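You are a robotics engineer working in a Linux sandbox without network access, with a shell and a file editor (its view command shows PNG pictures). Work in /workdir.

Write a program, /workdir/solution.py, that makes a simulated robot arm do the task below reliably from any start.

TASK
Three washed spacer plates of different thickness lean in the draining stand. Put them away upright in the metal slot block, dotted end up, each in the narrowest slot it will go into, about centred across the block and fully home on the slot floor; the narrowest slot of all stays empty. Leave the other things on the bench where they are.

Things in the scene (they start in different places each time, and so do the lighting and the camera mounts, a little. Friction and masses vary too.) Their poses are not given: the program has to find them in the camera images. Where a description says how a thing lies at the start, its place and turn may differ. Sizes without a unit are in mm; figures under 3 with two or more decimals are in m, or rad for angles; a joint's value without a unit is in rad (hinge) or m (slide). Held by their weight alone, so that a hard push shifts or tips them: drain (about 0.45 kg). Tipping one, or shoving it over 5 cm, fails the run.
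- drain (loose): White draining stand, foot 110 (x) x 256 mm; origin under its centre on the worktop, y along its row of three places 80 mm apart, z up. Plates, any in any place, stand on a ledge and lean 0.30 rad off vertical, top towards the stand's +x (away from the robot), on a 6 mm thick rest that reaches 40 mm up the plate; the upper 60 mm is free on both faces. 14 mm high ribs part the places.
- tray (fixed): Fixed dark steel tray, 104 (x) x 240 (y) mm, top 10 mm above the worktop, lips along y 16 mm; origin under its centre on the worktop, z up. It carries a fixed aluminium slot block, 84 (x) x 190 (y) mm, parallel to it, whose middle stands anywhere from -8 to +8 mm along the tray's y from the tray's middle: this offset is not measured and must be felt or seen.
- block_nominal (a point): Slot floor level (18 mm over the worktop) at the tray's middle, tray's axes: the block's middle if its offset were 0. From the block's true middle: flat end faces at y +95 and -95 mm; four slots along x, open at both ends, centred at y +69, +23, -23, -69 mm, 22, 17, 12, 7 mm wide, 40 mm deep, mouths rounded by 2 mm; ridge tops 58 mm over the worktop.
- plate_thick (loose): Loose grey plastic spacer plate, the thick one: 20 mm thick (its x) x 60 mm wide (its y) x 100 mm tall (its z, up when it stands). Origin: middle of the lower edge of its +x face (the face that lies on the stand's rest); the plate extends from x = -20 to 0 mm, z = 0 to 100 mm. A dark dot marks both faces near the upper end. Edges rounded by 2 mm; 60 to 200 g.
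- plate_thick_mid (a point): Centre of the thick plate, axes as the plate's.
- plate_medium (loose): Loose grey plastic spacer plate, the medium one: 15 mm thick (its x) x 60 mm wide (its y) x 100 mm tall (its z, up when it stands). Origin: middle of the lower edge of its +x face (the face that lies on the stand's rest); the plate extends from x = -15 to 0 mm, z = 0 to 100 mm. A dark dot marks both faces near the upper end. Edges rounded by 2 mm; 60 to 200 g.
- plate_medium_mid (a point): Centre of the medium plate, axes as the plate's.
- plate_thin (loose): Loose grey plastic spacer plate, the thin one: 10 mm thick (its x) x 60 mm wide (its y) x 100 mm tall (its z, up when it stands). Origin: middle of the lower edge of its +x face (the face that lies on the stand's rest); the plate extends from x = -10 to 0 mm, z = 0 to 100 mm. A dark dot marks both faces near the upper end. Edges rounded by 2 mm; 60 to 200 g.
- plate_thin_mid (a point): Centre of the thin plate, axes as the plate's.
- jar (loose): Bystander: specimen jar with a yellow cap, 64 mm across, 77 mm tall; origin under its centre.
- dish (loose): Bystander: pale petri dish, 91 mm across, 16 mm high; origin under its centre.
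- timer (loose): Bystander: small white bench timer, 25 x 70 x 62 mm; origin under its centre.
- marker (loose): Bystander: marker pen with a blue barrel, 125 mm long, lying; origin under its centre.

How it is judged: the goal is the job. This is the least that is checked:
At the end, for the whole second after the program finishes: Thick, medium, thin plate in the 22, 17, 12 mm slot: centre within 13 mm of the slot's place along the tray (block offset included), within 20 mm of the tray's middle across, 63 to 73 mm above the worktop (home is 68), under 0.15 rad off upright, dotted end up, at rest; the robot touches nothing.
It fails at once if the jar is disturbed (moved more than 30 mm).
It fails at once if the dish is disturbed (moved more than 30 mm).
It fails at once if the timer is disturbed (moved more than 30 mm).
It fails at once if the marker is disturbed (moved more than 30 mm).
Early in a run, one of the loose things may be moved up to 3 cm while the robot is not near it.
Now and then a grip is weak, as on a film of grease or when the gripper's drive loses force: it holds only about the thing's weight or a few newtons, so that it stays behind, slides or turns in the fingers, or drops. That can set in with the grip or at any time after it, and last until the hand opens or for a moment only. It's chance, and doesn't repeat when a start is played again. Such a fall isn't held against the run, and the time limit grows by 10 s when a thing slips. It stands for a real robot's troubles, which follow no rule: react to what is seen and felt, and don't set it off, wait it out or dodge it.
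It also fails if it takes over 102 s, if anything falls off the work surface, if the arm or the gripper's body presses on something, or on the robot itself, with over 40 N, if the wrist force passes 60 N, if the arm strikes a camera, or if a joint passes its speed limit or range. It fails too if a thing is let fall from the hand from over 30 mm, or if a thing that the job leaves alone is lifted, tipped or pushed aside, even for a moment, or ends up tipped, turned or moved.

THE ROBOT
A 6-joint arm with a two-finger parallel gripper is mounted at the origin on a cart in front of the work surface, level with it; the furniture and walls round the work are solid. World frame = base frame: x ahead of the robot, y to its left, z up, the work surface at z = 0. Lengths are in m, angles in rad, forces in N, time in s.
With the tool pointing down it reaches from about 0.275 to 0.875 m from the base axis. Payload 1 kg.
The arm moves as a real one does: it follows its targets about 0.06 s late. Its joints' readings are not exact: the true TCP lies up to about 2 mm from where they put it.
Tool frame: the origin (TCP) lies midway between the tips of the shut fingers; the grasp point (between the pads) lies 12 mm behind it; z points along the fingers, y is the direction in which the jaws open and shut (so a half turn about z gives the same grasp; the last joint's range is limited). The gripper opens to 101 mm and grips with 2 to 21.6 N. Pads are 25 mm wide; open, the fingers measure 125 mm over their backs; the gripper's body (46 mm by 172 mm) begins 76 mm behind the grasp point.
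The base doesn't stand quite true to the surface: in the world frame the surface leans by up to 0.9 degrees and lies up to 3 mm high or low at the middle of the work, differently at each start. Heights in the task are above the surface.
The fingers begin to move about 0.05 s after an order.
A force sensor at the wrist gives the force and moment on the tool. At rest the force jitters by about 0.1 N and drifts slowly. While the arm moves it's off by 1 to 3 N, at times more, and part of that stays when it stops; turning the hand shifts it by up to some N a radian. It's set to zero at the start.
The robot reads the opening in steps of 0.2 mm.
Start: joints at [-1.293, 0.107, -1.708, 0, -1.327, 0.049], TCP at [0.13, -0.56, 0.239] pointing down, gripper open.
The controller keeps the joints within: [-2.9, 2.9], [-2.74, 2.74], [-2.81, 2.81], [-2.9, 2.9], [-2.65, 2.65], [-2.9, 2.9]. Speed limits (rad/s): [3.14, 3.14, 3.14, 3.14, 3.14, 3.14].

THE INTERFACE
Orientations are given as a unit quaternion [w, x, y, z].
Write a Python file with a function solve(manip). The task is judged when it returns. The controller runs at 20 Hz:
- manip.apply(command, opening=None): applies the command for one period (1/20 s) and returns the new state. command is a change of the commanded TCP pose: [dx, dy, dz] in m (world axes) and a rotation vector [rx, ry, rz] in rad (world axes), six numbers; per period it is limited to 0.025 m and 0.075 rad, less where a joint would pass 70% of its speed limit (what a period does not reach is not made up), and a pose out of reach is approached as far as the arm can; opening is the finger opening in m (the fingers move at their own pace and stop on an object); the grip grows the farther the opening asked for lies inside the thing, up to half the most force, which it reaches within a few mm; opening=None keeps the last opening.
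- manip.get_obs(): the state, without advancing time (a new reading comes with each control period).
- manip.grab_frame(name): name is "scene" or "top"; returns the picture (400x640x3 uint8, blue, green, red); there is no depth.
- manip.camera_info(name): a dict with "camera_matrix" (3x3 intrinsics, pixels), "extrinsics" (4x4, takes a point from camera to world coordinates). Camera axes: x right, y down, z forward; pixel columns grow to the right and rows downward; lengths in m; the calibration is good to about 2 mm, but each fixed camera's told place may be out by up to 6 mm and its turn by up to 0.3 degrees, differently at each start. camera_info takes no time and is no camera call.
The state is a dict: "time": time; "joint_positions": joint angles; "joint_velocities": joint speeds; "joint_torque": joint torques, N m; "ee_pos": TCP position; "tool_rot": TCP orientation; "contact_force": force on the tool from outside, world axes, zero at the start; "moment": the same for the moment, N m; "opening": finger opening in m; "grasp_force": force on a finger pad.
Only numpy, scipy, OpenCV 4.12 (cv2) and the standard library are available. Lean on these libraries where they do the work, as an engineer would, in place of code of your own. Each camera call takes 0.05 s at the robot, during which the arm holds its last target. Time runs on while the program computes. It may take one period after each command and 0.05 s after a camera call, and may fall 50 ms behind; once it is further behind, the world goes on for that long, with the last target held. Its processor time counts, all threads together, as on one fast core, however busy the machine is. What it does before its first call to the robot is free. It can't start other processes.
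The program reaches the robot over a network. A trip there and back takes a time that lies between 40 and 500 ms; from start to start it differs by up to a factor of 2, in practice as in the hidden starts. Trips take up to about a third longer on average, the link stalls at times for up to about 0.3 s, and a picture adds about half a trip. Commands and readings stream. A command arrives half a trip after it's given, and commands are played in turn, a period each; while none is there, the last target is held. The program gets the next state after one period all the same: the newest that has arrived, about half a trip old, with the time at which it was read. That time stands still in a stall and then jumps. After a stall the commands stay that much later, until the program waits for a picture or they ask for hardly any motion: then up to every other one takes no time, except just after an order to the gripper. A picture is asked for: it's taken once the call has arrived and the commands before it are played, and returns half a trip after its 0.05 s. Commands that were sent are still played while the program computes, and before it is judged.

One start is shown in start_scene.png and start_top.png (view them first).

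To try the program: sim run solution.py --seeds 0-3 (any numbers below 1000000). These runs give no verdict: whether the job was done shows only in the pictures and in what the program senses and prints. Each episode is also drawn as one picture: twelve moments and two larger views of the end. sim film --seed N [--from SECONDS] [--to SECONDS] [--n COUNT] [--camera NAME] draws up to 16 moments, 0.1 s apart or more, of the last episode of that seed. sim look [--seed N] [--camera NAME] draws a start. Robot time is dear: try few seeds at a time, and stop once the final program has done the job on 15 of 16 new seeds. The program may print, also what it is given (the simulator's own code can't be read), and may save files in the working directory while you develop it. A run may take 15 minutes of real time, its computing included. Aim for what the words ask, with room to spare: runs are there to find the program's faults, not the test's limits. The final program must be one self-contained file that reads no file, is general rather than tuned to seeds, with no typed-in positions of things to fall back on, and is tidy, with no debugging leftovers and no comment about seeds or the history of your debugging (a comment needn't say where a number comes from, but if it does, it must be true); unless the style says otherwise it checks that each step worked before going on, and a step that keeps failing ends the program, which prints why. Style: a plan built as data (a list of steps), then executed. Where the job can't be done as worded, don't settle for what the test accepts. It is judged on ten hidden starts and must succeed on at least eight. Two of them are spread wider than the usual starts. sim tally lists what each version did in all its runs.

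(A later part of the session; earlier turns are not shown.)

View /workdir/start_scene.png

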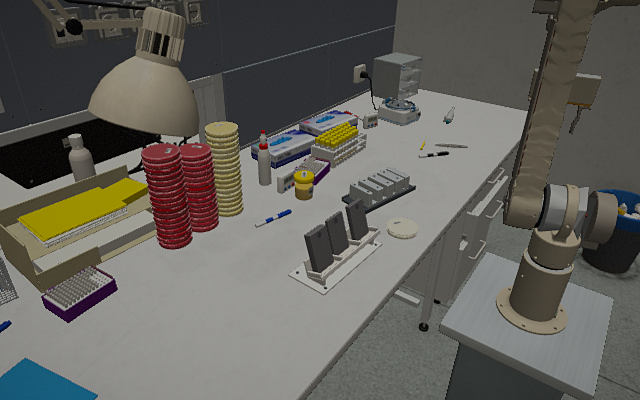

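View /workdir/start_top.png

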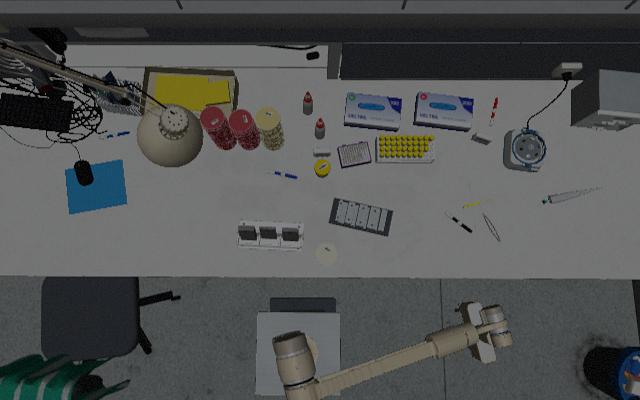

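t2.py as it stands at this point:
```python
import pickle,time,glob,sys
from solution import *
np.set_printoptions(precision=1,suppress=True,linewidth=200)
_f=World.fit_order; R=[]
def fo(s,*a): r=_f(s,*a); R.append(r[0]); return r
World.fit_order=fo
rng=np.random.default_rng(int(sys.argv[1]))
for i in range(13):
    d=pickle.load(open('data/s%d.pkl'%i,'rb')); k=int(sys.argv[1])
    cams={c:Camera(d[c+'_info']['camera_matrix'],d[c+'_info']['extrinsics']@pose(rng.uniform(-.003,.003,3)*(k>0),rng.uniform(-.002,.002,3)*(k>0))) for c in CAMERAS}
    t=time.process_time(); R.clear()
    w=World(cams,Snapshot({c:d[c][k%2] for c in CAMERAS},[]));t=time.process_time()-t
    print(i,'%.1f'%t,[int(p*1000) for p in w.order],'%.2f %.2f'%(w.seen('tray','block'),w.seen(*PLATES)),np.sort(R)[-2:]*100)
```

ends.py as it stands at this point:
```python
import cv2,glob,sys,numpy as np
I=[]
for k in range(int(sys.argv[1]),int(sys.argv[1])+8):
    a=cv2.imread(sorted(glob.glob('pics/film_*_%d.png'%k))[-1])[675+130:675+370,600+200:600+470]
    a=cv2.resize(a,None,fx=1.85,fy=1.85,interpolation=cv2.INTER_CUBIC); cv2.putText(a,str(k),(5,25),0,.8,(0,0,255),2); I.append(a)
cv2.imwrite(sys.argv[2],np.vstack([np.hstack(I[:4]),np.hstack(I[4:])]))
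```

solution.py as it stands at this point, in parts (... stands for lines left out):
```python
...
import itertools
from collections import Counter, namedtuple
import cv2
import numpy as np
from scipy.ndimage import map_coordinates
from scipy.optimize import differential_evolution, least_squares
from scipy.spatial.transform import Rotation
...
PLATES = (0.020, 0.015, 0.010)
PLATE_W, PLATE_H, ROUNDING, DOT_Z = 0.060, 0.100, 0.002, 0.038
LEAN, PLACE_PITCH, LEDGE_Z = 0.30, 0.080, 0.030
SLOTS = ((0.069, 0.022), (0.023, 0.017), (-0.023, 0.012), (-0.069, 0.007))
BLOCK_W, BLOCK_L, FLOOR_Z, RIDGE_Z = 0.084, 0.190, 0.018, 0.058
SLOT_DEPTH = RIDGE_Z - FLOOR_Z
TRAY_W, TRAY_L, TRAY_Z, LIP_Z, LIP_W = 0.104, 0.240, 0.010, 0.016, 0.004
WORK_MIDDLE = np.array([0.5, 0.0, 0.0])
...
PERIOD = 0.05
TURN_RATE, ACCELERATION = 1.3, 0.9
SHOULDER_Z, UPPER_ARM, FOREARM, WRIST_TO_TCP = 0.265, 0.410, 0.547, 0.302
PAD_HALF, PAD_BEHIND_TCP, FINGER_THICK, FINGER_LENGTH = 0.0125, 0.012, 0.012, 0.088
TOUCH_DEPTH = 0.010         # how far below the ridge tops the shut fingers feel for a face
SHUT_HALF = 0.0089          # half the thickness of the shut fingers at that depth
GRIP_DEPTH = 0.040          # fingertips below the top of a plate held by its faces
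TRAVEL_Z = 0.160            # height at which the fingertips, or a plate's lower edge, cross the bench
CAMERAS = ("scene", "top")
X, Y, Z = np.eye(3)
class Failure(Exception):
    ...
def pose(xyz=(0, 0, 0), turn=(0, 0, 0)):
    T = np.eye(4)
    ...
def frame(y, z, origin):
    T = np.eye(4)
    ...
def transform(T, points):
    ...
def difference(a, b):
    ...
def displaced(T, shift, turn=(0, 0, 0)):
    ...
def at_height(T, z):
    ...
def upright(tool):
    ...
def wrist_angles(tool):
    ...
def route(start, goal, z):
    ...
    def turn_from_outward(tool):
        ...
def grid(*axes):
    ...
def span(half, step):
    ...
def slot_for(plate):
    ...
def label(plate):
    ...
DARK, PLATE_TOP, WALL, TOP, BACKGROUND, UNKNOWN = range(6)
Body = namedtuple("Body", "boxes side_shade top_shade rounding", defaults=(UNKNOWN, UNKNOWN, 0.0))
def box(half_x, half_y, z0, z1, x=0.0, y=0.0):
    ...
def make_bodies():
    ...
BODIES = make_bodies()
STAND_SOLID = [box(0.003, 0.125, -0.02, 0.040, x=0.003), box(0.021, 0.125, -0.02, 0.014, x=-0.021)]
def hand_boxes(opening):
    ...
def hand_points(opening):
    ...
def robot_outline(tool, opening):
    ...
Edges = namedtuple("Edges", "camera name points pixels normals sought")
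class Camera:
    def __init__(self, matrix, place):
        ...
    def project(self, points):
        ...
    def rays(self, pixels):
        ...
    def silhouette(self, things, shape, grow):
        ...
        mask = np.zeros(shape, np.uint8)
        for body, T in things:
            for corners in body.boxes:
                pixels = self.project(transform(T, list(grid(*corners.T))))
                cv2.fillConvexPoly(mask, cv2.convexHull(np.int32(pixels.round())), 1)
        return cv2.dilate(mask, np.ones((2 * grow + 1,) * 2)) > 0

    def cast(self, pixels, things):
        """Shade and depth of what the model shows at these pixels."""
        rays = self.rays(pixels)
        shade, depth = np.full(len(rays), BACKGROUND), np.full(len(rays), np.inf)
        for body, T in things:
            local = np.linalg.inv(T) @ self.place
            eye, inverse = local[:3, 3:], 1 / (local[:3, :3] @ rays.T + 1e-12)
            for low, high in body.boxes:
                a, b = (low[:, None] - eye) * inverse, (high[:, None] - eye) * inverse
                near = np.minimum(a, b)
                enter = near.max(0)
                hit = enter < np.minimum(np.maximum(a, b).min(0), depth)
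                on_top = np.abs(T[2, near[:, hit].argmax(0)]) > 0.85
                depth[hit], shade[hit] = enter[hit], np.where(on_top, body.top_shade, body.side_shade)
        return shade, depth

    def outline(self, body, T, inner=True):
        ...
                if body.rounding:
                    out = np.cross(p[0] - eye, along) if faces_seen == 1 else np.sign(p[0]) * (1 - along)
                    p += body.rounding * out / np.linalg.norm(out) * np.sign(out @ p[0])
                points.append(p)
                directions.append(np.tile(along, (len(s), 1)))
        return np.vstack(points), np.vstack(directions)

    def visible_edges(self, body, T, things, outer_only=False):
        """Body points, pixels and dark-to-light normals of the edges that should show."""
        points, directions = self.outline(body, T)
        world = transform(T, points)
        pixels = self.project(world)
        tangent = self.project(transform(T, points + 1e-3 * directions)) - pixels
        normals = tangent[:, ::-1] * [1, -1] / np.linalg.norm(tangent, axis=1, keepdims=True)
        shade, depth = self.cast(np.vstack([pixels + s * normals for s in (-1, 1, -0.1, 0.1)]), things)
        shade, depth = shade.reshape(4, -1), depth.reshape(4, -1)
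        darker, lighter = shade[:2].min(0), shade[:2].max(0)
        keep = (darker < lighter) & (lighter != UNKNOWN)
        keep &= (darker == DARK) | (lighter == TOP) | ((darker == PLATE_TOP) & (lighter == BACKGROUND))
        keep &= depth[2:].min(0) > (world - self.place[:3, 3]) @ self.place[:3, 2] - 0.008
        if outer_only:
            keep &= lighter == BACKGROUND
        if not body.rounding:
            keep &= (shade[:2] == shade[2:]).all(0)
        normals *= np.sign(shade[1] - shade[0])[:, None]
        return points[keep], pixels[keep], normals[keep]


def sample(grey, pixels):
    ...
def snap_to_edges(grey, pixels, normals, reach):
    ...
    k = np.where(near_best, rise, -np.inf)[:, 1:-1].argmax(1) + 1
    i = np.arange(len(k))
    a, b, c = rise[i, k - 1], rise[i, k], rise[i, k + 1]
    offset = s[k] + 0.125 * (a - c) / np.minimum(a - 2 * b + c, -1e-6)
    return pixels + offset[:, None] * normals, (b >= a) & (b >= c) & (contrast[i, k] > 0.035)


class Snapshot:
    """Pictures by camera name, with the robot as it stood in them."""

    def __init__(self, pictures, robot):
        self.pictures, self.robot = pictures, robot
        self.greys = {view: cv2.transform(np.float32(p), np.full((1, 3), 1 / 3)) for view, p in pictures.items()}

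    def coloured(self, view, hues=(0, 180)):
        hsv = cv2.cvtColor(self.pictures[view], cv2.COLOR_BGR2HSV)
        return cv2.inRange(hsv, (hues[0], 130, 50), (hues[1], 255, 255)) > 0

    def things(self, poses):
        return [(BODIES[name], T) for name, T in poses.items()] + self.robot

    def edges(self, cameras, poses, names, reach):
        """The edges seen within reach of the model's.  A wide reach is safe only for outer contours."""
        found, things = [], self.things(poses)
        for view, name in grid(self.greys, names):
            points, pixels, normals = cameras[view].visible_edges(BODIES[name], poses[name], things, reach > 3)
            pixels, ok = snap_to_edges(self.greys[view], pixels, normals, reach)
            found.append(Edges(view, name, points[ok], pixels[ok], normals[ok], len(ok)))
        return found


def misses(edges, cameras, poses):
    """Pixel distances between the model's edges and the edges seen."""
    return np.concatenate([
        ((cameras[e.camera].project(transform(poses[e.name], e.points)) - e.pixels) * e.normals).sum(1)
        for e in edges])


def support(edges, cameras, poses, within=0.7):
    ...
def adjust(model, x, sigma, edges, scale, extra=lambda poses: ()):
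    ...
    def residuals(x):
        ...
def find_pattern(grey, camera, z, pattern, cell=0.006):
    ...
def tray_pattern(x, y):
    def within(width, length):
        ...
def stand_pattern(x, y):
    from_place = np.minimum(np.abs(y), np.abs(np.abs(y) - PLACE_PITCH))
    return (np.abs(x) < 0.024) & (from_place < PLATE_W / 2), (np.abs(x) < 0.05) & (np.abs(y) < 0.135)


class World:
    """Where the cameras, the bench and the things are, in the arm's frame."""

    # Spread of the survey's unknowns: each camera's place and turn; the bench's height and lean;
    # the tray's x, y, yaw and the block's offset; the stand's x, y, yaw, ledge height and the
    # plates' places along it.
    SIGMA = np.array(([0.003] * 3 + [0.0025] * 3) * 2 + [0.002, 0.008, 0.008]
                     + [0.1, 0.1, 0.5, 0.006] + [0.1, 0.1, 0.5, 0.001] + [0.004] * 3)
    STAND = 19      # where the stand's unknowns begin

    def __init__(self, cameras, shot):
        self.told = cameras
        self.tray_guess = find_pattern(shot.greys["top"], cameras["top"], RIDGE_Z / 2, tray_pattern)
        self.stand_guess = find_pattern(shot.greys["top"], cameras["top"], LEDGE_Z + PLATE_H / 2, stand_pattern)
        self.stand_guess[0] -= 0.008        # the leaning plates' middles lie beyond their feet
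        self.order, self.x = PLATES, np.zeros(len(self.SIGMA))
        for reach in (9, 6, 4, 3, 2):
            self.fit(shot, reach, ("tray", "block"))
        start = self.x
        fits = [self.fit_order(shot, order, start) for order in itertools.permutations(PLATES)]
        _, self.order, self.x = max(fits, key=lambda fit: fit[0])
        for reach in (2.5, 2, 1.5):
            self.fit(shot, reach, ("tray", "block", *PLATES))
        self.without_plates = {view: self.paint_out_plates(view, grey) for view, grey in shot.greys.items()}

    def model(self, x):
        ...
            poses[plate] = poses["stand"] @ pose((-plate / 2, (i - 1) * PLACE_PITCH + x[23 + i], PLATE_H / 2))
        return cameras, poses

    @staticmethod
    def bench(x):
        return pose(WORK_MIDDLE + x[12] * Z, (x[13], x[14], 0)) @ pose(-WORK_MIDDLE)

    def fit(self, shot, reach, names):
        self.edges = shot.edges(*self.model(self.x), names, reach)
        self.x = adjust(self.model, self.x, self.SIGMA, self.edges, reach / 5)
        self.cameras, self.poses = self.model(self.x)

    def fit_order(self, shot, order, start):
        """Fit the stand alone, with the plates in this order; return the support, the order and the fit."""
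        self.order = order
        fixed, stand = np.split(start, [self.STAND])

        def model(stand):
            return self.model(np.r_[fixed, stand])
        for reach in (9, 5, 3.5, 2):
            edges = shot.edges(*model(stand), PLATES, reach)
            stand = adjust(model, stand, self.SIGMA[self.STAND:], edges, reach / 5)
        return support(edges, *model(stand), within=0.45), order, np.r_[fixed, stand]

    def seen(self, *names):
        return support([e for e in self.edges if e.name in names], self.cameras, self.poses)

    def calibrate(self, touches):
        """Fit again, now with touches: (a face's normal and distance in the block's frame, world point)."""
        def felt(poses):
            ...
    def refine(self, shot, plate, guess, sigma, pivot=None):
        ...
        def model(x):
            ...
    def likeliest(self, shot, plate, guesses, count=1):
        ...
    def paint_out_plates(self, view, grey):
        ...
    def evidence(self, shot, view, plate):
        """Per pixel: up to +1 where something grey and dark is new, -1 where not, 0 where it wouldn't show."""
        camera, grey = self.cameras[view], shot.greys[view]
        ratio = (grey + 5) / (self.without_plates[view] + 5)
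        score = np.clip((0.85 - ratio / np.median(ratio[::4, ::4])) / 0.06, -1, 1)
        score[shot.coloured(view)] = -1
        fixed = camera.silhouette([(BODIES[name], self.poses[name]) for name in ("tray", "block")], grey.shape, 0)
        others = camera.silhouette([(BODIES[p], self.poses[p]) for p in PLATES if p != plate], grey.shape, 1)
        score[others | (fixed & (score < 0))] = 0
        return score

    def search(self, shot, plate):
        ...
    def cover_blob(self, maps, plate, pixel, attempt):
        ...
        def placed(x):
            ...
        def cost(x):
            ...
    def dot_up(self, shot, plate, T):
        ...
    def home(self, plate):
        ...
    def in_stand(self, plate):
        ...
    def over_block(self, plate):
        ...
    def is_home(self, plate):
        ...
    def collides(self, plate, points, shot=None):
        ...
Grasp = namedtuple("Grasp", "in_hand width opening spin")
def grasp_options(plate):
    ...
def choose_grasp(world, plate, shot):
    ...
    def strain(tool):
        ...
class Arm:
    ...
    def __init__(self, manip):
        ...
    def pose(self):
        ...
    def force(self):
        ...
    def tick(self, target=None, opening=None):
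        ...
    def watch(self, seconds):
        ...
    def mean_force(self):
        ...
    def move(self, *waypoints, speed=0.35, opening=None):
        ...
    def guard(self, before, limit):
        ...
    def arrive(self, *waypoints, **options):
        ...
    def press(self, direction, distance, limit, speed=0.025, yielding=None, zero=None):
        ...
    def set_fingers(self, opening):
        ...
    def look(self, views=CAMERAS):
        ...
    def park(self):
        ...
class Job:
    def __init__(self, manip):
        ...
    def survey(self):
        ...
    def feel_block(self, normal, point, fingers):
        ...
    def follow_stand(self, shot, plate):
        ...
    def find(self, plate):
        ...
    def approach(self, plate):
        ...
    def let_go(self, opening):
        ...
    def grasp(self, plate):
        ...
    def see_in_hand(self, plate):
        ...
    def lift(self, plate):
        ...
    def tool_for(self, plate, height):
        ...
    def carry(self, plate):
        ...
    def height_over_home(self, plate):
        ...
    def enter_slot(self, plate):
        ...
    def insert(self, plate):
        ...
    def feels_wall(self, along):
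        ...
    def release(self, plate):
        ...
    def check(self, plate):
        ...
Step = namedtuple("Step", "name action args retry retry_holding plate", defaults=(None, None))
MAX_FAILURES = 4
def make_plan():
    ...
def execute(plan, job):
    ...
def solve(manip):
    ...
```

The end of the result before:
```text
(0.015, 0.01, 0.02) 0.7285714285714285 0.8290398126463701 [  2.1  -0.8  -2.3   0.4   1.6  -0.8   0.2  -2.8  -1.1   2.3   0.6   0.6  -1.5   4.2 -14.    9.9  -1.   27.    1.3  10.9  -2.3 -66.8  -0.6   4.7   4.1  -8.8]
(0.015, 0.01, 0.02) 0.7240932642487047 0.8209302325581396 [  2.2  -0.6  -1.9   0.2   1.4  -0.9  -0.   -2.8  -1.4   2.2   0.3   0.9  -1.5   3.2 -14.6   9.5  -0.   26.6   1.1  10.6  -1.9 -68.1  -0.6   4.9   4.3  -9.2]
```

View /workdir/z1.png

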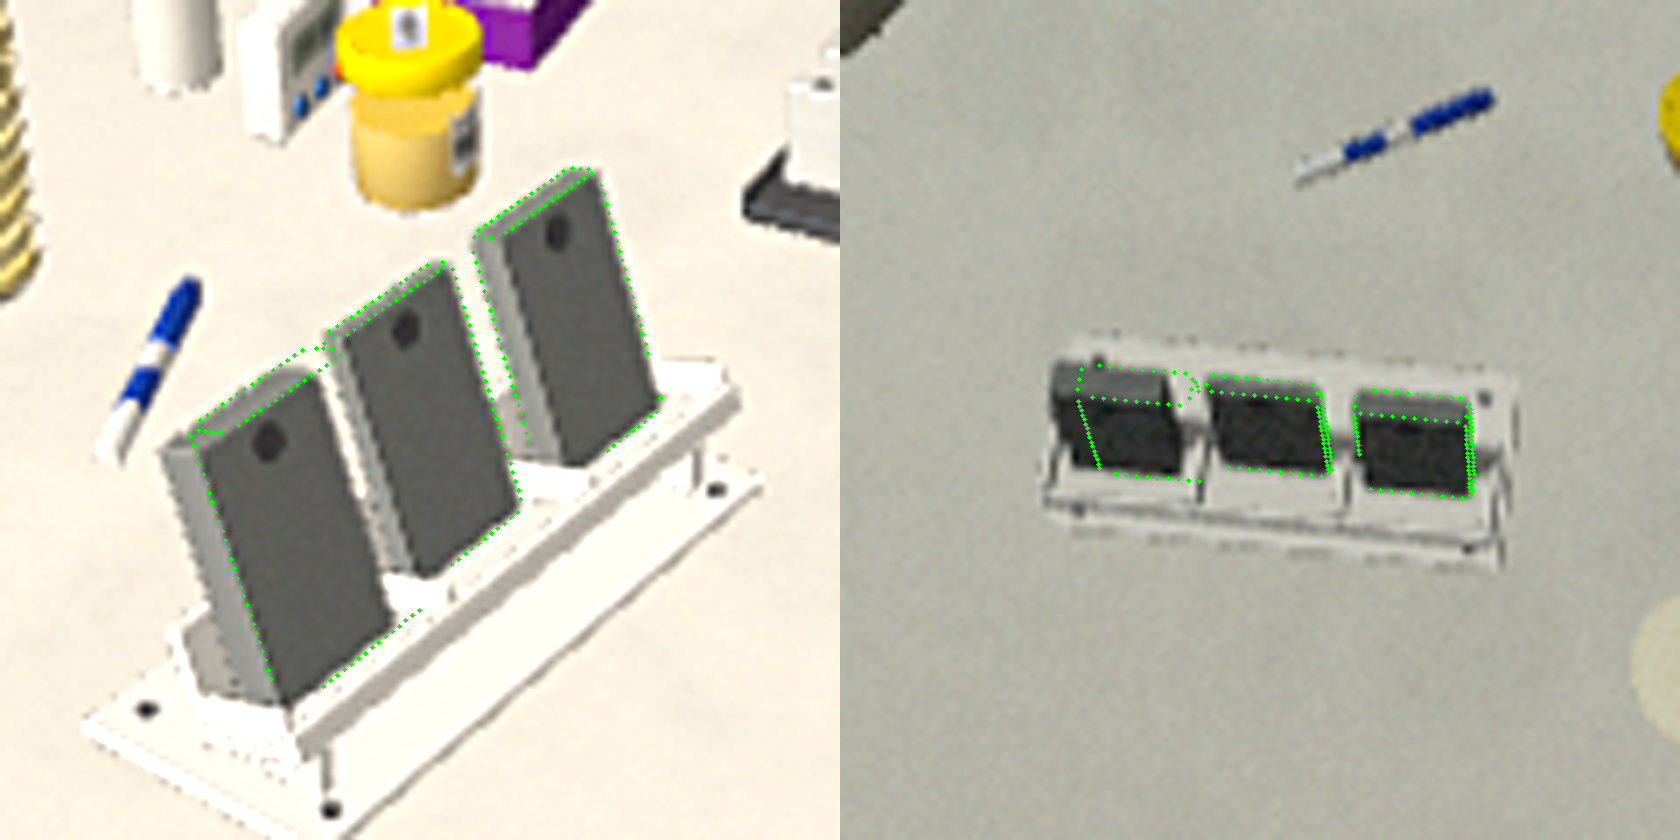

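```bash
cd /workdir; python3 - <<'E'
exec(open('ed.py').read())
rep('''        for reach in (9, 5, 3.5, 2):
            edges = shot.edges(*model(stand), PLATES, reach)
''','''        # From above first: in the scene view a brightly lit side of a plate can pass for background.
        for reach, views in ((6, ["top"]), (4, ["top"]), (2.5, ["top"]), (2.5, CAMERAS), (2, CAMERAS)):
            edges = shot.edges(*model(stand), PLATES, reach, views)
''')
rep("def edges(self, cameras, poses, names, reach):","def edges(self, cameras, poses, names, reach, views=None):")
rep("grid(self.greys, names)","grid(views or self.greys, names)")
save()
E
export OMP_NUM_THREADS=1; sed -i 's/^rng=.*/&; W=1+(int(sys.argv[1])>3)/; s/\*(k>0)/*(k>0)*W/g' t2.py; for k in 0 1 2 3; do (python3 t2.py $k > o$k; python3 t2.py $((k+4)) > o$((k+4))) & done; wait; paste o0 o1 o2 o3; paste o4 o5 o6 o7
```

```text
0 3.7 [10, 20, 15] 0.94 0.91 [61.2 76.7]	0 3.6 [10, 20, 15] 0.94 0.91 [61.8 78.6]	0 3.9 [10, 20, 15] 0.94 0.90 [59.6 74.9]	0 3.9 [10, 20, 15] 0.94 0.92 [62.2 79.6]
1 3.4 [20, 15, 10] 0.80 0.94 [59.2 81.3]	1 3.5 [20, 15, 10] 0.82 0.93 [57.2 76. ]	1 3.7 [20, 15, 10] 0.81 0.94 [59.5 81.6]	1 3.8 [20, 15, 10] 0.82 0.93 [59.8 81.3]
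2 3.6 [15, 20, 10] 0.94 0.88 [57.5 75.1]	2 3.6 [15, 20, 10] 0.95 0.88 [60.3 76.5]	2 3.5 [15, 20, 10] 0.94 0.89 [59.9 75.3]	2 3.8 [15, 20, 10] 0.95 0.88 [59.9 75. ]
3 3.5 [10, 20, 15] 0.91 0.94 [62.4 82.4]	3 4.0 [10, 20, 15] 0.91 0.96 [61.4 81.6]	3 3.2 [10, 20, 15] 0.91 0.95 [66.1 79. ]	3 3.5 [10, 20, 15] 0.91 0.95 [63.8 79.6]
4 3.6 [20, 10, 15] 0.83 0.91 [59.  76.4]	4 3.5 [20, 10, 15] 0.83 0.92 [58.5 77.2]	4 3.1 [20, 10, 15] 0.83 0.90 [56.1 73. ]	4 3.3 [20, 10, 15] 0.83 0.91 [58.7 74.3]
5 3.5 [15, 10, 20] 0.83 0.93 [61.6 82. ]	5 3.3 [15, 10, 20] 0.82 0.92 [60.2 82.2]	5 3.2 [15, 10, 20] 0.83 0.93 [61.6 81.1]	5 3.2 [15, 10, 20] 0.82 0.92 [59.2 81.3]
6 3.3 [15, 20, 10] 0.90 0.96 [63.8 83.6]	6 3.1 [15, 20, 10] 0.90 0.94 [60.5 67.4]	6 3.1 [15, 20, 10] 0.90 0.95 [64.7 85.3]	6 3.2 [15, 20, 10] 0.91 0.95 [66.  87.3]
7 3.0 [20, 10, 15] 0.92 0.95 [60.7 76.2]	7 3.0 [20, 10, 15] 0.91 0.95 [60.5 79. ]	7 3.0 [20, 10, 15] 0.95 0.95 [59.4 73.8]	7 3.2 [20, 10, 15] 0.94 0.95 [59.8 76. ]
8 3.0 [15, 20, 10] 0.91 0.95 [64.6 79.9]	8 3.1 [15, 20, 10] 0.91 0.95 [65.7 75. ]	8 3.2 [15, 20, 10] 0.91 0.95 [64.  76.4]	8 3.2 [15, 20, 10] 0.91 0.95 [65.5 84.9]
9 3.2 [15, 20, 10] 0.91 0.89 [57.8 73.4]	9 2.9 [15, 20, 10] 0.91 0.90 [58.5 73.4]	9 3.4 [15, 20, 10] 0.90 0.89 [59.4 72. ]	9 3.3 [15, 20, 10] 0.91 0.89 [57.2 70. ]
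10 2.9 [10, 20, 15] 0.94 0.90 [63.8 78.4]	10 3.0 [10, 20, 15] 0.95 0.89 [63.4 80.3]	10 3.0 [10, 20, 15] 0.94 0.90 [62.5 77.3]	10 2.8 [10, 20, 15] 0.94 0.90 [63.7 79.7]
11 3.0 [15, 10, 20] 0.91 0.59 [33.2 38.6]	11 3.0 [15, 10, 20] 0.91 0.55 [38.8 42.4]	11 3.6 [15, 10, 20] 0.92 0.58 [34.3 40.6]	11 3.0 [10, 15, 20] 0.91 0.89 [53.7 68. ]
12 3.2 [20, 10, 15] 0.70 0.76 [44.8 54.5]	12 3.3 [15, 10, 20] 0.72 0.93 [54.7 75.7]	12 3.4 [20, 10, 15] 0.71 0.75 [46.  54.1]	12 3.7 [15, 10, 20] 0.72 0.93 [54.7 77.4]
0 3.4 [10, 20, 15] 0.94 0.91 [60.3 76.2]	0 3.2 [10, 20, 15] 0.94 0.91 [58.2 72.9]	0 3.3 [10, 20, 15] 0.94 0.91 [61.  75.5]	0 3.4 [10, 20, 15] 0.94 0.92 [58.6 74.1]
1 3.1 [20, 15, 10] 0.80 0.94 [56.9 82. ]	1 3.4 [20, 15, 10] 0.81 0.93 [58.8 83.4]	1 3.4 [10, 20, 15] 0.79 0.61 [37.4 41.7]	1 3.5 [15, 10, 20] 0.80 0.65 [41.1 45.6]
2 3.6 [15, 20, 10] 0.95 0.89 [59.9 75.2]	2 3.5 [15, 20, 10] 0.95 0.88 [56.7 73.8]	2 3.5 [15, 20, 10] 0.95 0.89 [60.3 74. ]	2 3.4 [15, 20, 10] 0.95 0.87 [53.2 71. ]
3 3.4 [10, 20, 15] 0.91 0.95 [61.9 82.8]	3 3.4 [10, 20, 15] 0.91 0.94 [64.8 73. ]	3 3.5 [10, 20, 15] 0.92 0.95 [66.  81.5]	3 3.6 [10, 20, 15] 0.91 0.95 [62.2 82.1]
4 3.6 [20, 10, 15] 0.83 0.91 [59.8 75.6]	4 3.4 [20, 10, 15] 0.84 0.92 [54.8 71.3]	4 3.3 [20, 10, 15] 0.83 0.91 [57.9 74.4]	4 3.6 [20, 10, 15] 0.83 0.91 [56.3 78.2]
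5 3.4 [15, 10, 20] 0.80 0.93 [60.9 80.5]	5 3.4 [20, 10, 15] 0.82 0.79 [43.9 57.4]	5 3.3 [15, 10, 20] 0.81 0.93 [58.  81.8]	5 3.5 [15, 10, 20] 0.82 0.93 [58.  82.4]
6 3.4 [15, 20, 10] 0.90 0.95 [64.8 86.4]	6 3.2 [15, 20, 10] 0.91 0.95 [59.5 65.2]	6 3.8 [15, 20, 10] 0.90 0.95 [62.3 73.6]	6 3.1 [20, 15, 10] 0.92 0.80 [53.8 58.7]
7 3.4 [20, 10, 15] 0.92 0.95 [62.1 82.5]	7 3.4 [20, 10, 15] 0.91 0.94 [50.7 73.4]	7 3.4 [20, 10, 15] 0.90 0.94 [59.9 75.9]	7 3.5 [20, 10, 15] 0.92 0.95 [61.5 84.8]
8 3.6 [15, 20, 10] 0.90 0.95 [65.  83.2]	8 3.7 [15, 20, 10] 0.91 0.95 [63.2 64.8]	8 3.5 [15, 20, 10] 0.90 0.94 [64.  85.3]	8 3.6 [15, 20, 10] 0.91 0.95 [62.6 68.3]
9 4.1 [10, 15, 20] 0.91 0.58 [37.4 50.4]	9 3.5 [15, 20, 10] 0.89 0.87 [57.  66.4]	9 3.4 [15, 20, 10] 0.91 0.86 [58.7 72.7]	9 3.7 [10, 20, 15] 0.89 0.72 [45.8 51.4]
10 3.5 [10, 20, 15] 0.96 0.91 [61.5 81.8]	10 3.5 [10, 20, 15] 0.96 0.89 [59.9 61.9]	10 3.1 [10, 20, 15] 0.96 0.90 [62.2 68.8]	10 3.3 [10, 20, 15] 0.94 0.89 [62.5 79.9]
11 3.6 [10, 15, 20] 0.91 0.89 [55.2 71.7]	11 3.5 [10, 15, 20] 0.93 0.89 [53.4 71.5]	11 3.6 [10, 15, 20] 0.92 0.89 [58.3 69.5]	11 3.3 [15, 10, 20] 0.90 0.57 [34.1 40.4]
12 3.2 [20, 10, 15] 0.71 0.75 [42.9 50.9]	12 3.5 [15, 20, 10] 0.73 0.61 [43.2 46.6]	12 3.3 [20, 10, 15] 0.69 0.77 [42.  56.7]	12 3.5 [15, 10, 20] 0.72 0.93 [55.  73.3]
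```

```bash
cd /workdir; python3 - <<'E'
exec(open('ed.py').read())
between("    def edges(self, cameras","def misses(",'''    def edges(self, cameras, poses, names, reach, slide=0):
        """The edges seen within reach of the model's, after sliding these together by up to `slide` pixels."""
        found, things = [], self.things(poses)
        for view, grey in self.greys.items():
            parts = [cameras[view].visible_edges(BODIES[name], poses[name], things) for name in names]
            _, all_pixels, all_normals = map(np.vstack, zip(*parts))
            shift = best_shift(grey, all_pixels, all_normals, slide) if slide else 0
            for name, (points, pixels, normals) in zip(names, parts):
                pixels, ok = snap_to_edges(grey, pixels + shift, normals, reach)
                found.append(Edges(view, name, points[ok], pixels[ok], normals[ok], len(ok)))
        return found


''')
rep('''class Snapshot:''','''def best_shift(grey, pixels, normals, slide):
    """The common shift, in whole pixels, that puts most of the edge pixels on dark-to-light steps."""
    shifts = np.array(list(grid(span(slide, 1), span(slide, 1))))
    dark, light = (sample(grey, shifts[:, None] + (pixels + s * normals)[::2]) for s in (-1.3, 1.3))
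    return shifts[np.clip((light - dark) / (light + dark + 20), -0.1, 0.15).sum(1).argmax()]


class Snapshot:''')
rep(", things, outer_only=False):",", things):")
rep('''        if outer_only:
            keep &= lighter == BACKGROUND
''','')
rep("    STAND = 19      # where the stand's unknowns begin\n","")
between("        self.order, self.x = PLATES, np.zeros","        self.without_plates",'''        self.order, self.x = PLATES, np.zeros(len(self.SIGMA))
        for reach, slide in ((3.5, 12), (3, 4), (2, 0)):
            self.fit(shot, ("tray", "block"), reach, slide)
        start, tray_edges = self.x, self.edges
        fits = [self.fit_order(shot, order, start, tray_edges) for order in itertools.permutations(PLATES)]
        _, self.order, self.x = max(fits, key=lambda fit: fit[0])
        for reach in (2, 1.5):
            self.fit(shot, ("tray", "block", *PLATES), reach)
''')
between("    def fit(self, shot, reach","    def seen(self",'''    def fit(self, shot, names, reach, slide=0, known_edges=()):
        self.edges = shot.edges(*self.model(self.x), names, reach, slide) + list(known_edges)
        self.x = adjust(self.model, self.x, self.SIGMA, self.edges, reach / 5)
        self.cameras, self.poses = self.model(self.x)

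    def fit_order(self, shot, order, start, tray_edges):
        """Fit the plates as standing in this order; return the pictures' support, the order and the fit."""
        self.order, self.x = order, start
        for reach, slide in ((3, 12), (2.5, 3), (1.5, 0)):
            self.fit(shot, PLATES, reach, slide, tray_edges)
        return self.seen(*PLATES, within=0.4), order, self.x

''')
rep("def seen(self, *names):","def seen(self, *names, within=0.7):")
rep("if e.name in names], self.cameras, self.poses)","if e.name in names], self.cameras, self.poses, within)")
save()
E
export OMP_NUM_THREADS=1; for k in 0 1 2 3; do (python3 t2.py $k > o$k; python3 t2.py $((k+4)) > o$((k+4))) & done; wait; paste o0 o1 o2 o3; paste o4 o5 o6 o7
```

```text
0 4.4 [10, 20, 15] 0.94 0.91 [60.4 75.4]	0 4.8 [10, 20, 15] 0.94 0.91 [58.1 77. ]	0 4.5 [10, 20, 15] 0.94 0.90 [58.8 74.9]	0 5.6 [10, 20, 15] 0.94 0.92 [58.  74.9]
1 4.5 [20, 15, 10] 0.80 0.94 [59.  78.8]	1 4.8 [20, 15, 10] 0.82 0.93 [58.  80.3]	1 4.7 [20, 15, 10] 0.81 0.94 [58.6 79.5]	1 4.6 [20, 15, 10] 0.82 0.93 [58.3 79.8]
2 4.8 [15, 20, 10] 0.94 0.88 [55.4 71.6]	2 4.6 [15, 20, 10] 0.95 0.87 [56.4 72.9]	2 4.7 [15, 20, 10] 0.94 0.88 [56.5 71.6]	2 5.5 [15, 20, 10] 0.95 0.88 [57.2 72.2]
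3 4.7 [10, 20, 15] 0.91 0.94 [59.5 77.1]	3 5.1 [10, 20, 15] 0.91 0.96 [59.7 73.3]	3 5.2 [10, 20, 15] 0.91 0.95 [59.5 76.7]	3 5.1 [10, 20, 15] 0.91 0.95 [59.7 74.4]
4 5.1 [20, 10, 15] 0.83 0.91 [52.6 80.4]	4 4.9 [20, 10, 15] 0.83 0.92 [54.2 80.8]	4 4.8 [20, 10, 15] 0.84 0.90 [52.6 79. ]	4 4.7 [20, 10, 15] 0.83 0.92 [53.9 80.8]
5 4.7 [15, 10, 20] 0.83 0.93 [57.8 79.8]	5 4.6 [15, 10, 20] 0.82 0.92 [57.5 78.7]	5 4.9 [15, 10, 20] 0.83 0.93 [57.1 80.4]	5 4.4 [15, 10, 20] 0.82 0.92 [57.3 79.3]
6 4.3 [15, 20, 10] 0.90 0.96 [62.4 82.5]	6 4.3 [15, 20, 10] 0.90 0.94 [60.  82.5]	6 4.5 [15, 20, 10] 0.90 0.95 [63.8 82.8]	6 4.3 [15, 20, 10] 0.91 0.95 [62.4 83.4]
7 4.9 [20, 10, 15] 0.92 0.95 [56.2 81.4]	7 5.1 [20, 10, 15] 0.91 0.95 [55.4 81.9]	7 4.6 [20, 10, 15] 0.95 0.95 [56.4 81.2]	7 5.1 [20, 10, 15] 0.94 0.95 [56.6 82.5]
8 4.9 [15, 20, 10] 0.91 0.94 [61.4 79.7]	8 5.2 [15, 20, 10] 0.91 0.94 [61.9 80.5]	8 4.7 [15, 20, 10] 0.91 0.94 [60.6 79.5]	8 5.5 [15, 20, 10] 0.91 0.95 [62.5 80.5]
9 4.5 [15, 20, 10] 0.91 0.89 [59.8 74.4]	9 4.7 [15, 20, 10] 0.91 0.90 [60.8 73.4]	9 4.4 [15, 20, 10] 0.90 0.89 [62.1 73.4]	9 5.2 [15, 20, 10] 0.90 0.89 [59.2 73.7]
10 4.8 [10, 20, 15] 0.94 0.90 [59.7 80. ]	10 5.1 [10, 20, 15] 0.96 0.89 [59.9 78.6]	10 5.3 [10, 20, 15] 0.94 0.89 [58.6 79.8]	10 4.8 [10, 20, 15] 0.94 0.89 [60.1 78.4]
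11 4.9 [10, 15, 20] 0.91 0.89 [51.8 68.6]	11 4.8 [10, 15, 20] 0.90 0.89 [51.  69.2]	11 4.7 [10, 15, 20] 0.92 0.89 [52.  68.8]	11 4.6 [10, 15, 20] 0.91 0.88 [51.3 70.3]
12 4.9 [15, 10, 20] 0.73 0.93 [55.2 76.9]	12 4.7 [15, 10, 20] 0.70 0.93 [55.  78.5]	12 4.8 [15, 10, 20] 0.72 0.92 [53.4 76.3]	12 4.9 [15, 10, 20] 0.71 0.93 [55.6 80. ]
0 4.6 [10, 20, 15] 0.94 0.91 [59.8 74.9]	0 4.7 [10, 20, 15] 0.94 0.91 [59.1 75.8]	0 4.9 [10, 20, 15] 0.94 0.91 [59.3 76.4]	0 4.8 [10, 20, 15] 0.94 0.91 [56.6 74.9]
1 5.1 [20, 15, 10] 0.81 0.94 [56.8 78.5]	1 5.4 [20, 15, 10] 0.81 0.93 [57.4 79.4]	1 5.1 [20, 15, 10] 0.81 0.93 [53.8 78.8]	1 5.1 [20, 15, 10] 0.80 0.93 [55.2 79.3]
2 4.9 [15, 20, 10] 0.94 0.89 [58.4 73.5]	2 5.1 [15, 20, 10] 0.95 0.87 [56.2 71. ]	2 4.5 [15, 20, 10] 0.95 0.89 [56.9 71.5]	2 4.9 [15, 20, 10] 0.95 0.87 [57.  71.3]
3 4.9 [10, 20, 15] 0.92 0.95 [58.6 78.1]	3 4.3 [10, 20, 15] 0.91 0.95 [59.7 75.9]	3 4.7 [10, 20, 15] 0.92 0.95 [62.1 75.6]	3 4.8 [10, 20, 15] 0.91 0.95 [62.3 74.6]
4 5.3 [20, 10, 15] 0.83 0.91 [54.2 81. ]	4 4.9 [20, 10, 15] 0.84 0.92 [51.5 79.3]	4 5.5 [20, 10, 15] 0.82 0.91 [52.1 79.3]	4 4.9 [20, 10, 15] 0.83 0.91 [54.9 81. ]
5 4.3 [15, 10, 20] 0.82 0.95 [57.1 79.1]	5 4.3 [15, 10, 20] 0.82 0.93 [56.  78.7]	5 4.6 [15, 10, 20] 0.82 0.93 [57.9 79.5]	5 4.6 [15, 10, 20] 0.82 0.93 [57.9 78.9]
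6 5.1 [15, 20, 10] 0.90 0.95 [62.8 82.3]	6 4.7 [15, 20, 10] 0.91 0.95 [59.9 82.4]	6 5.4 [15, 20, 10] 0.90 0.95 [59.2 81.9]	6 5.1 [15, 20, 10] 0.92 0.95 [60.1 81.4]
7 4.8 [20, 10, 15] 0.92 0.95 [57.3 83.1]	7 4.9 [20, 10, 15] 0.91 0.94 [56.6 80.4]	7 4.6 [20, 10, 15] 0.90 0.94 [58.5 79.8]	7 4.6 [20, 10, 15] 0.91 0.95 [56.7 82.5]
8 4.5 [15, 20, 10] 0.90 0.95 [63.  79.5]	8 4.2 [15, 20, 10] 0.91 0.95 [61.5 81.4]	8 4.6 [15, 20, 10] 0.90 0.94 [63.1 80.1]	8 4.6 [15, 20, 10] 0.91 0.95 [61.4 81. ]
9 5.1 [15, 20, 10] 0.90 0.89 [61.2 73.7]	9 4.8 [15, 20, 10] 0.89 0.87 [60.  72.3]	9 5.3 [15, 20, 10] 0.91 0.86 [59.7 73.5]	9 4.5 [15, 20, 10] 0.89 0.89 [57.3 73.7]
10 4.9 [10, 20, 15] 0.96 0.91 [59.1 79.8]	10 4.6 [10, 20, 15] 0.93 0.90 [60.6 76.8]	10 5.2 [10, 20, 15] 0.95 0.90 [60.4 80.6]	10 4.8 [10, 20, 15] 0.94 0.89 [58.9 77.8]
11 4.8 [10, 15, 20] 0.91 0.88 [52.  68.6]	11 5.0 [10, 15, 20] 0.93 0.89 [50.5 69.3]	11 4.9 [10, 15, 20] 0.92 0.89 [52.6 69.2]	11 4.6 [10, 15, 20] 0.90 0.89 [50.3 68.9]
12 4.7 [15, 10, 20] 0.71 0.92 [53.1 74.8]	12 4.9 [15, 10, 20] 0.73 0.92 [52.4 77. ]	12 4.7 [15, 10, 20] 0.70 0.93 [54.7 78.7]	12 4.7 [15, 10, 20] 0.72 0.93 [55.3 78.8]
```

```bash
cd /workdir; awk 'length>120{print FILENAME": "FNR": "length}' solution.py; sim run solution.py --seeds 200-207 | grep -v drawn; sim tally | tail -1; python3 ends.py 200 z1.png
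```

View /workdir/z1.png

```text
seed 200: ran (66.78 s, 3.25 s of it while the program computed)
  peaks (forces smoothed over 0.04 s; joint_speed as a share of its limit): {'wrist_N': 9.65, 'joint_speed': 0.39}
  printed:
    65.4 s: all three plates are home.
seed 201: ran (69.03 s, 2.77 s of it while the program computed)
  peaks (forces smoothed over 0.04 s; joint_speed as a share of its limit): {'wrist_N': 11.01, 'joint_speed': 0.4}
  printed:
    67.6 s: all three plates are home.
seed 202: ran (66.0 s, 3.73 s of it while the program computed)
  peaks (forces smoothed over 0.04 s; joint_speed as a share of its limit): {'wrist_N': 11.49, 'joint_speed': 0.43}
  printed:
    64.6 s: all three plates are home.
seed 203: ran (61.83 s, 3.3 s of it while the program computed)
  peaks (forces smoothed over 0.04 s; joint_speed as a share of its limit): {'wrist_N': 11.39, 'joint_speed': 0.43}
  printed:
    60.4 s: all three plates are home.
seed 204: ran (58.81 s, 1.3 s of it while the program computed)
  peaks (forces smoothed over 0.04 s; joint_speed as a share of its limit): {'wrist_N': 10.93, 'joint_speed': 0.42}
  printed:
    57.4 s: all three plates are home.
seed 205: ran (67.91 s, 3.05 s of it while the program computed)
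  peaks (forces smoothed over 0.04 s; joint_speed as a share of its limit): {'wrist_N': 11.76, 'joint_speed': 0.44}
  printed:
    66.5 s: all three plates are home.
seed 206: ran (62.35 s, 3.62 s of it while the program computed)
  peaks (forces smoothed over 0.04 s; joint_speed as a share of its limit): {'wrist_N': 8.79, 'joint_speed': 0.41}
  printed:
    61.0 s: all three plates are home.
seed 207: ran (67.3 s, 4.34 s of it while the program computed)
  peaks (forces smoothed over 0.04 s; joint_speed as a share of its limit): {'wrist_N': 10.19, 'joint_speed': 0.39}
  printed:
    65.8 s: all three plates are home.
8 run
version 11, solution.py as it stands: 8 runs, on seeds 200-207; peak wrist force 12 N, highest fall 0 mm, largest shift of a thing to be left alone 0 mm
```

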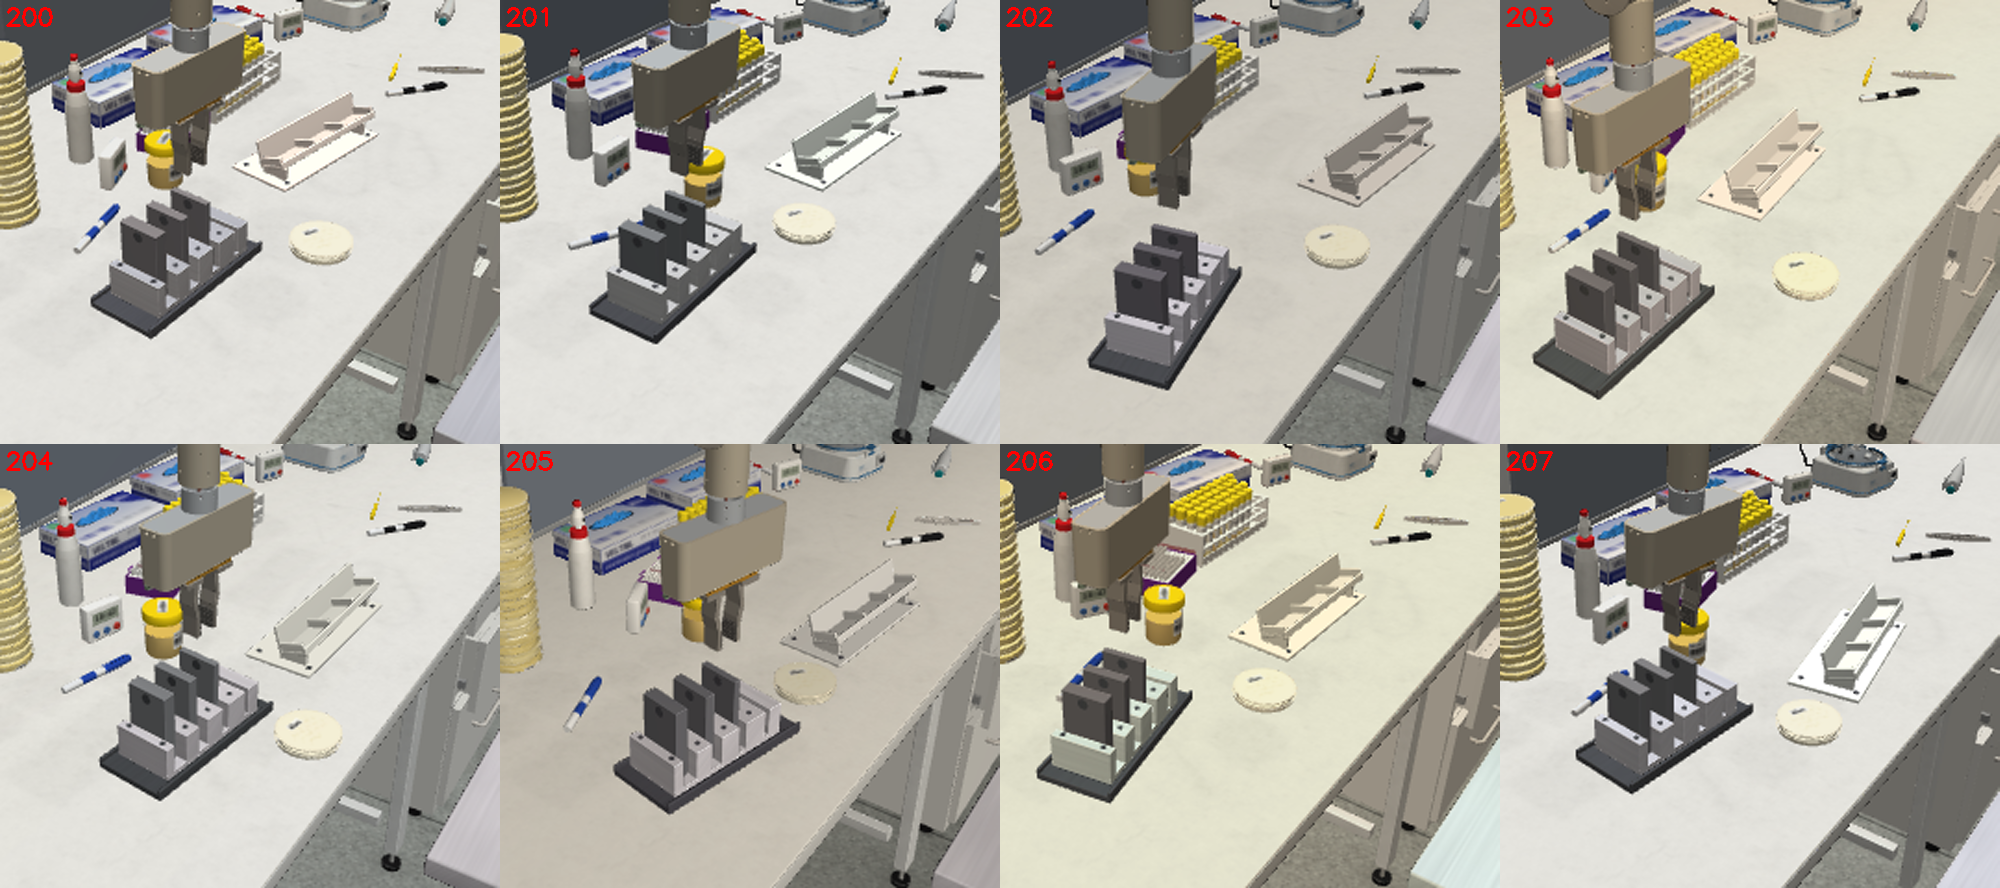

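```bash
cd /workdir; sim run solution.py --seeds 208-215 | grep -v drawn; sim tally | tail -1; python3 ends.py 208 z1.png; grep -n -i "seed\|debug\|open(\|pickle" solution.py; wc -l solution.py
```

View /workdir/z1.png

```text
seed 208: ran (64.21 s, 2.49 s of it while the program computed)
  peaks (forces smoothed over 0.04 s; joint_speed as a share of its limit): {'wrist_N': 9.83, 'joint_speed': 0.41}
  printed:
    62.8 s: all three plates are home.
seed 209: ran (63.26 s, 2.9 s of it while the program computed)
  peaks (forces smoothed over 0.04 s; joint_speed as a share of its limit): {'wrist_N': 10.23, 'joint_speed': 0.27}
  printed:
    61.8 s: all three plates are home.
seed 210: ran (67.73 s, 2.57 s of it while the program computed)
  peaks (forces smoothed over 0.04 s; joint_speed as a share of its limit): {'wrist_N': 8.83, 'joint_speed': 0.27}
  printed:
    66.3 s: all three plates are home.
seed 211: ran (67.13 s, 3.53 s of it while the program computed)
  peaks (forces smoothed over 0.04 s; joint_speed as a share of its limit): {'wrist_N': 12.25, 'joint_speed': 0.47}
  printed:
    35.7 s: could not approach the 15 mm plate: the hand ran into something
    65.7 s: all three plates are home.
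seed 212: ran (66.09 s, 2.67 s of it while the program computed)
  peaks (forces smoothed over 0.04 s; joint_speed as a share of its limit): {'wrist_N': 10.0, 'joint_speed': 0.29}
  printed:
    64.6 s: all three plates are home.
seed 213: ran (71.83 s, 2.52 s of it while the program computed)
  peaks (forces smoothed over 0.04 s; joint_speed as a share of its limit): {'wrist_N': 8.79, 'joint_speed': 0.29}
  printed:
    41.0 s: could not lift the 15 mm plate: the grip is weak (10.8 N, slid 5 mm)
    70.4 s: all three plates are home.
seed 214: ran (66.66 s, 3.27 s of it while the program computed)
  peaks (forces smoothed over 0.04 s; joint_speed as a share of its limit): {'wrist_N': 11.36, 'joint_speed': 0.45}
  printed:
    65.2 s: all three plates are home.
seed 215: ran (62.2 s, 3.67 s of it while the program computed)
  peaks (forces smoothed over 0.04 s; joint_speed as a share of its limit): {'wrist_N': 13.58, 'joint_speed': 0.46}
  printed:
    60.8 s: all three plates are home.
8 run
version 11, solution.py as it stands: 16 runs, on seeds 200-215; peak wrist force 14 N, highest fall 0 mm, largest shift of a thing to be left alone 0 mm
1043 solution.py
```

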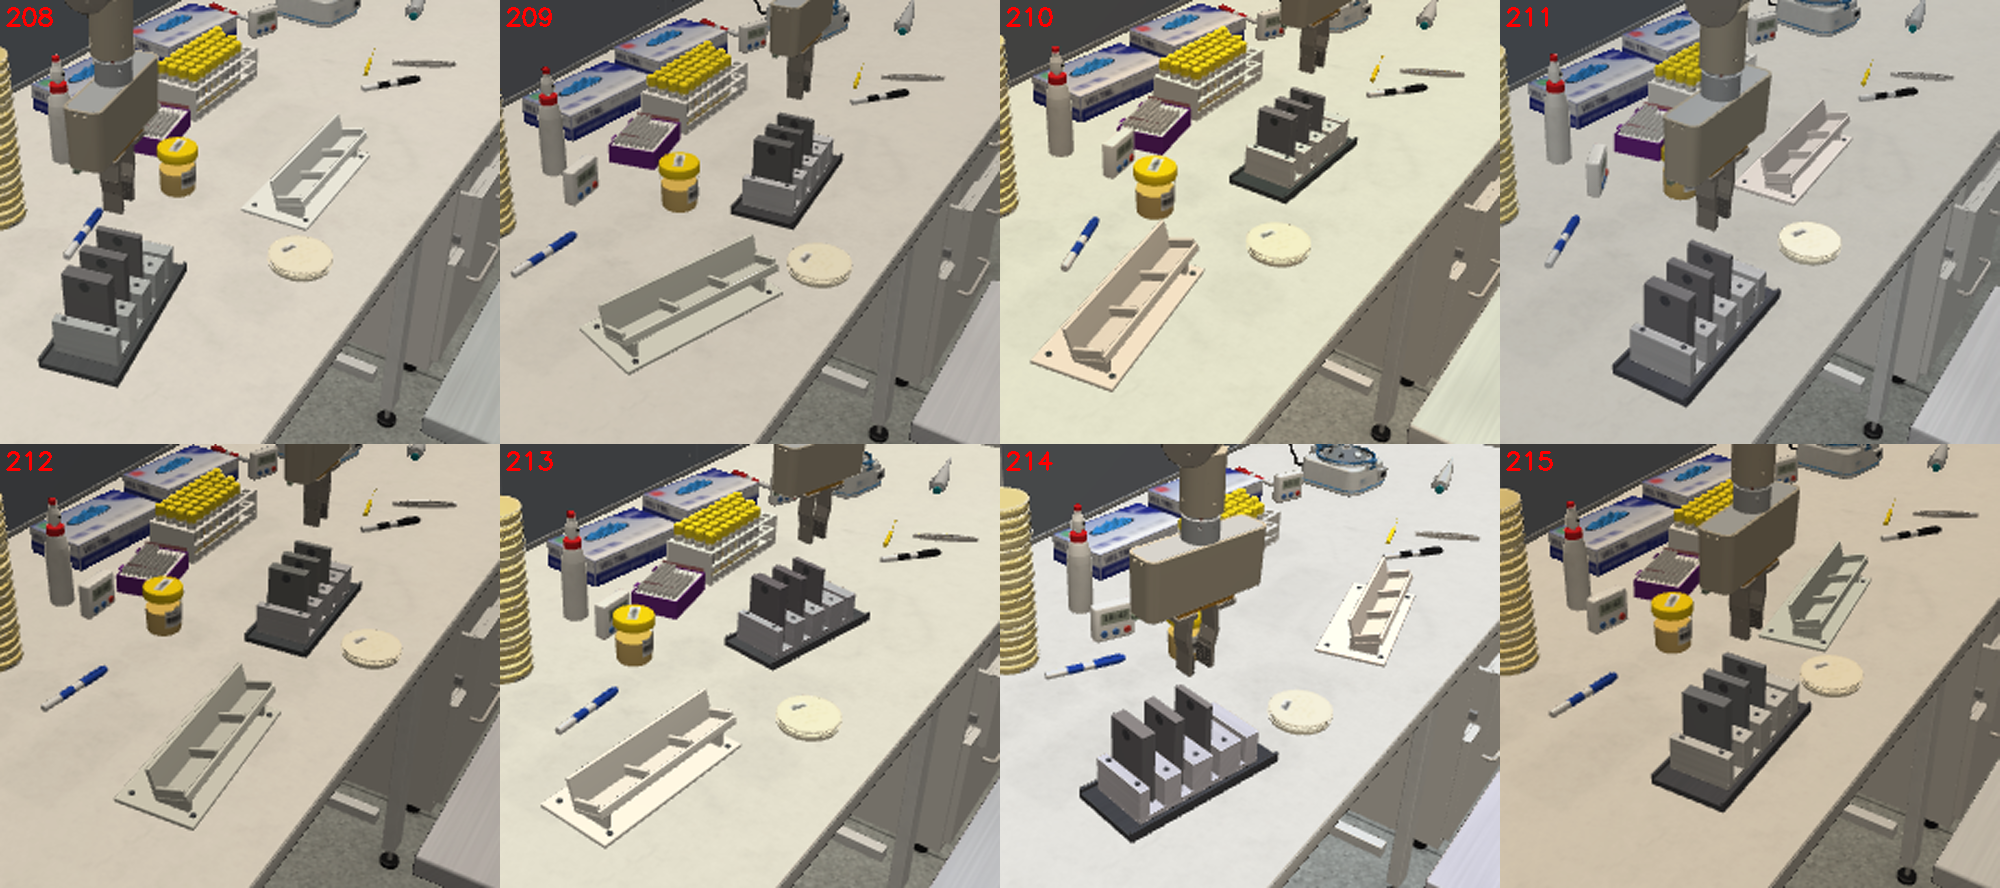

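```bash
cd /workdir; sim film --seed 211 --from 34.2 --to 35.8 --n 9; cp $(ls -t pics/part_*_211.png | head -1) z1.png
```

View /workdir/z1.png

```text
picture: /workdir/pics/part_4_211.png
```

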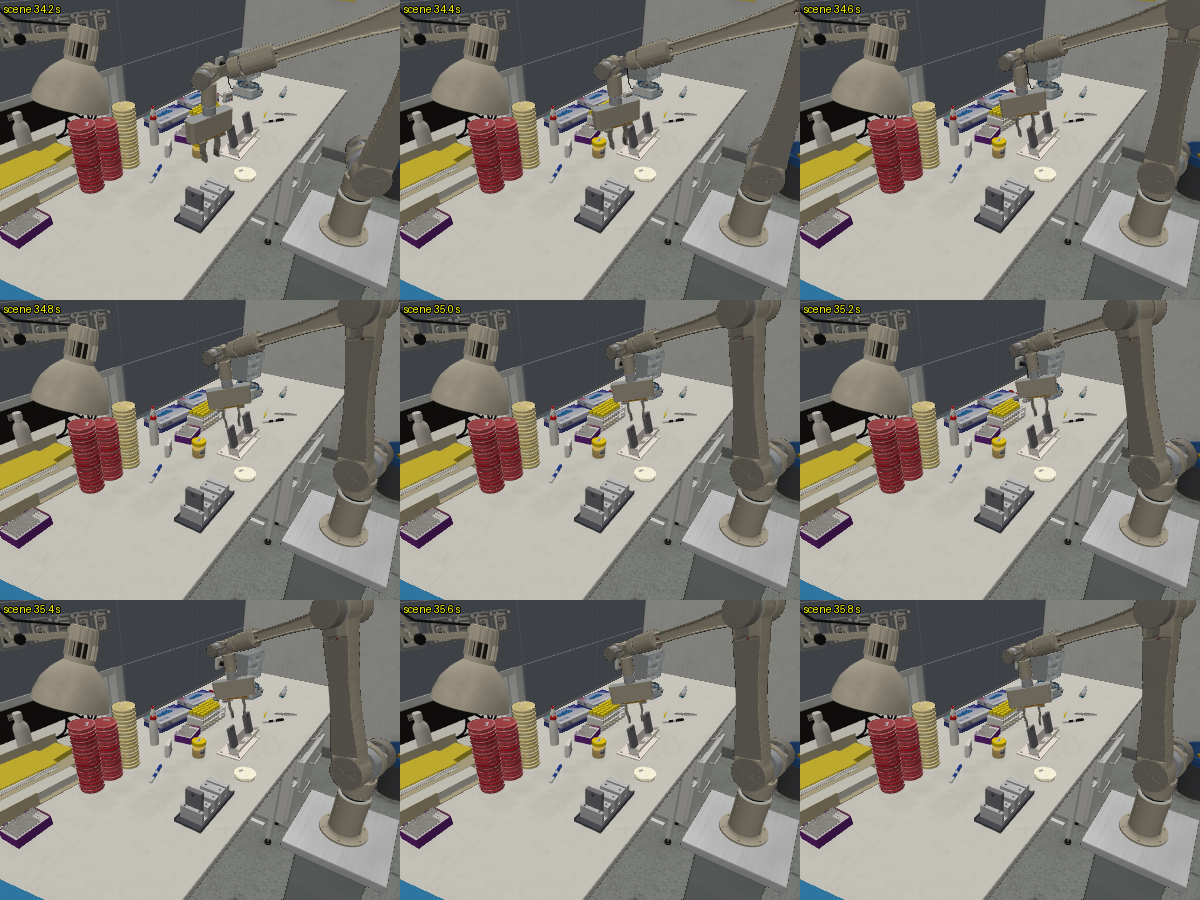

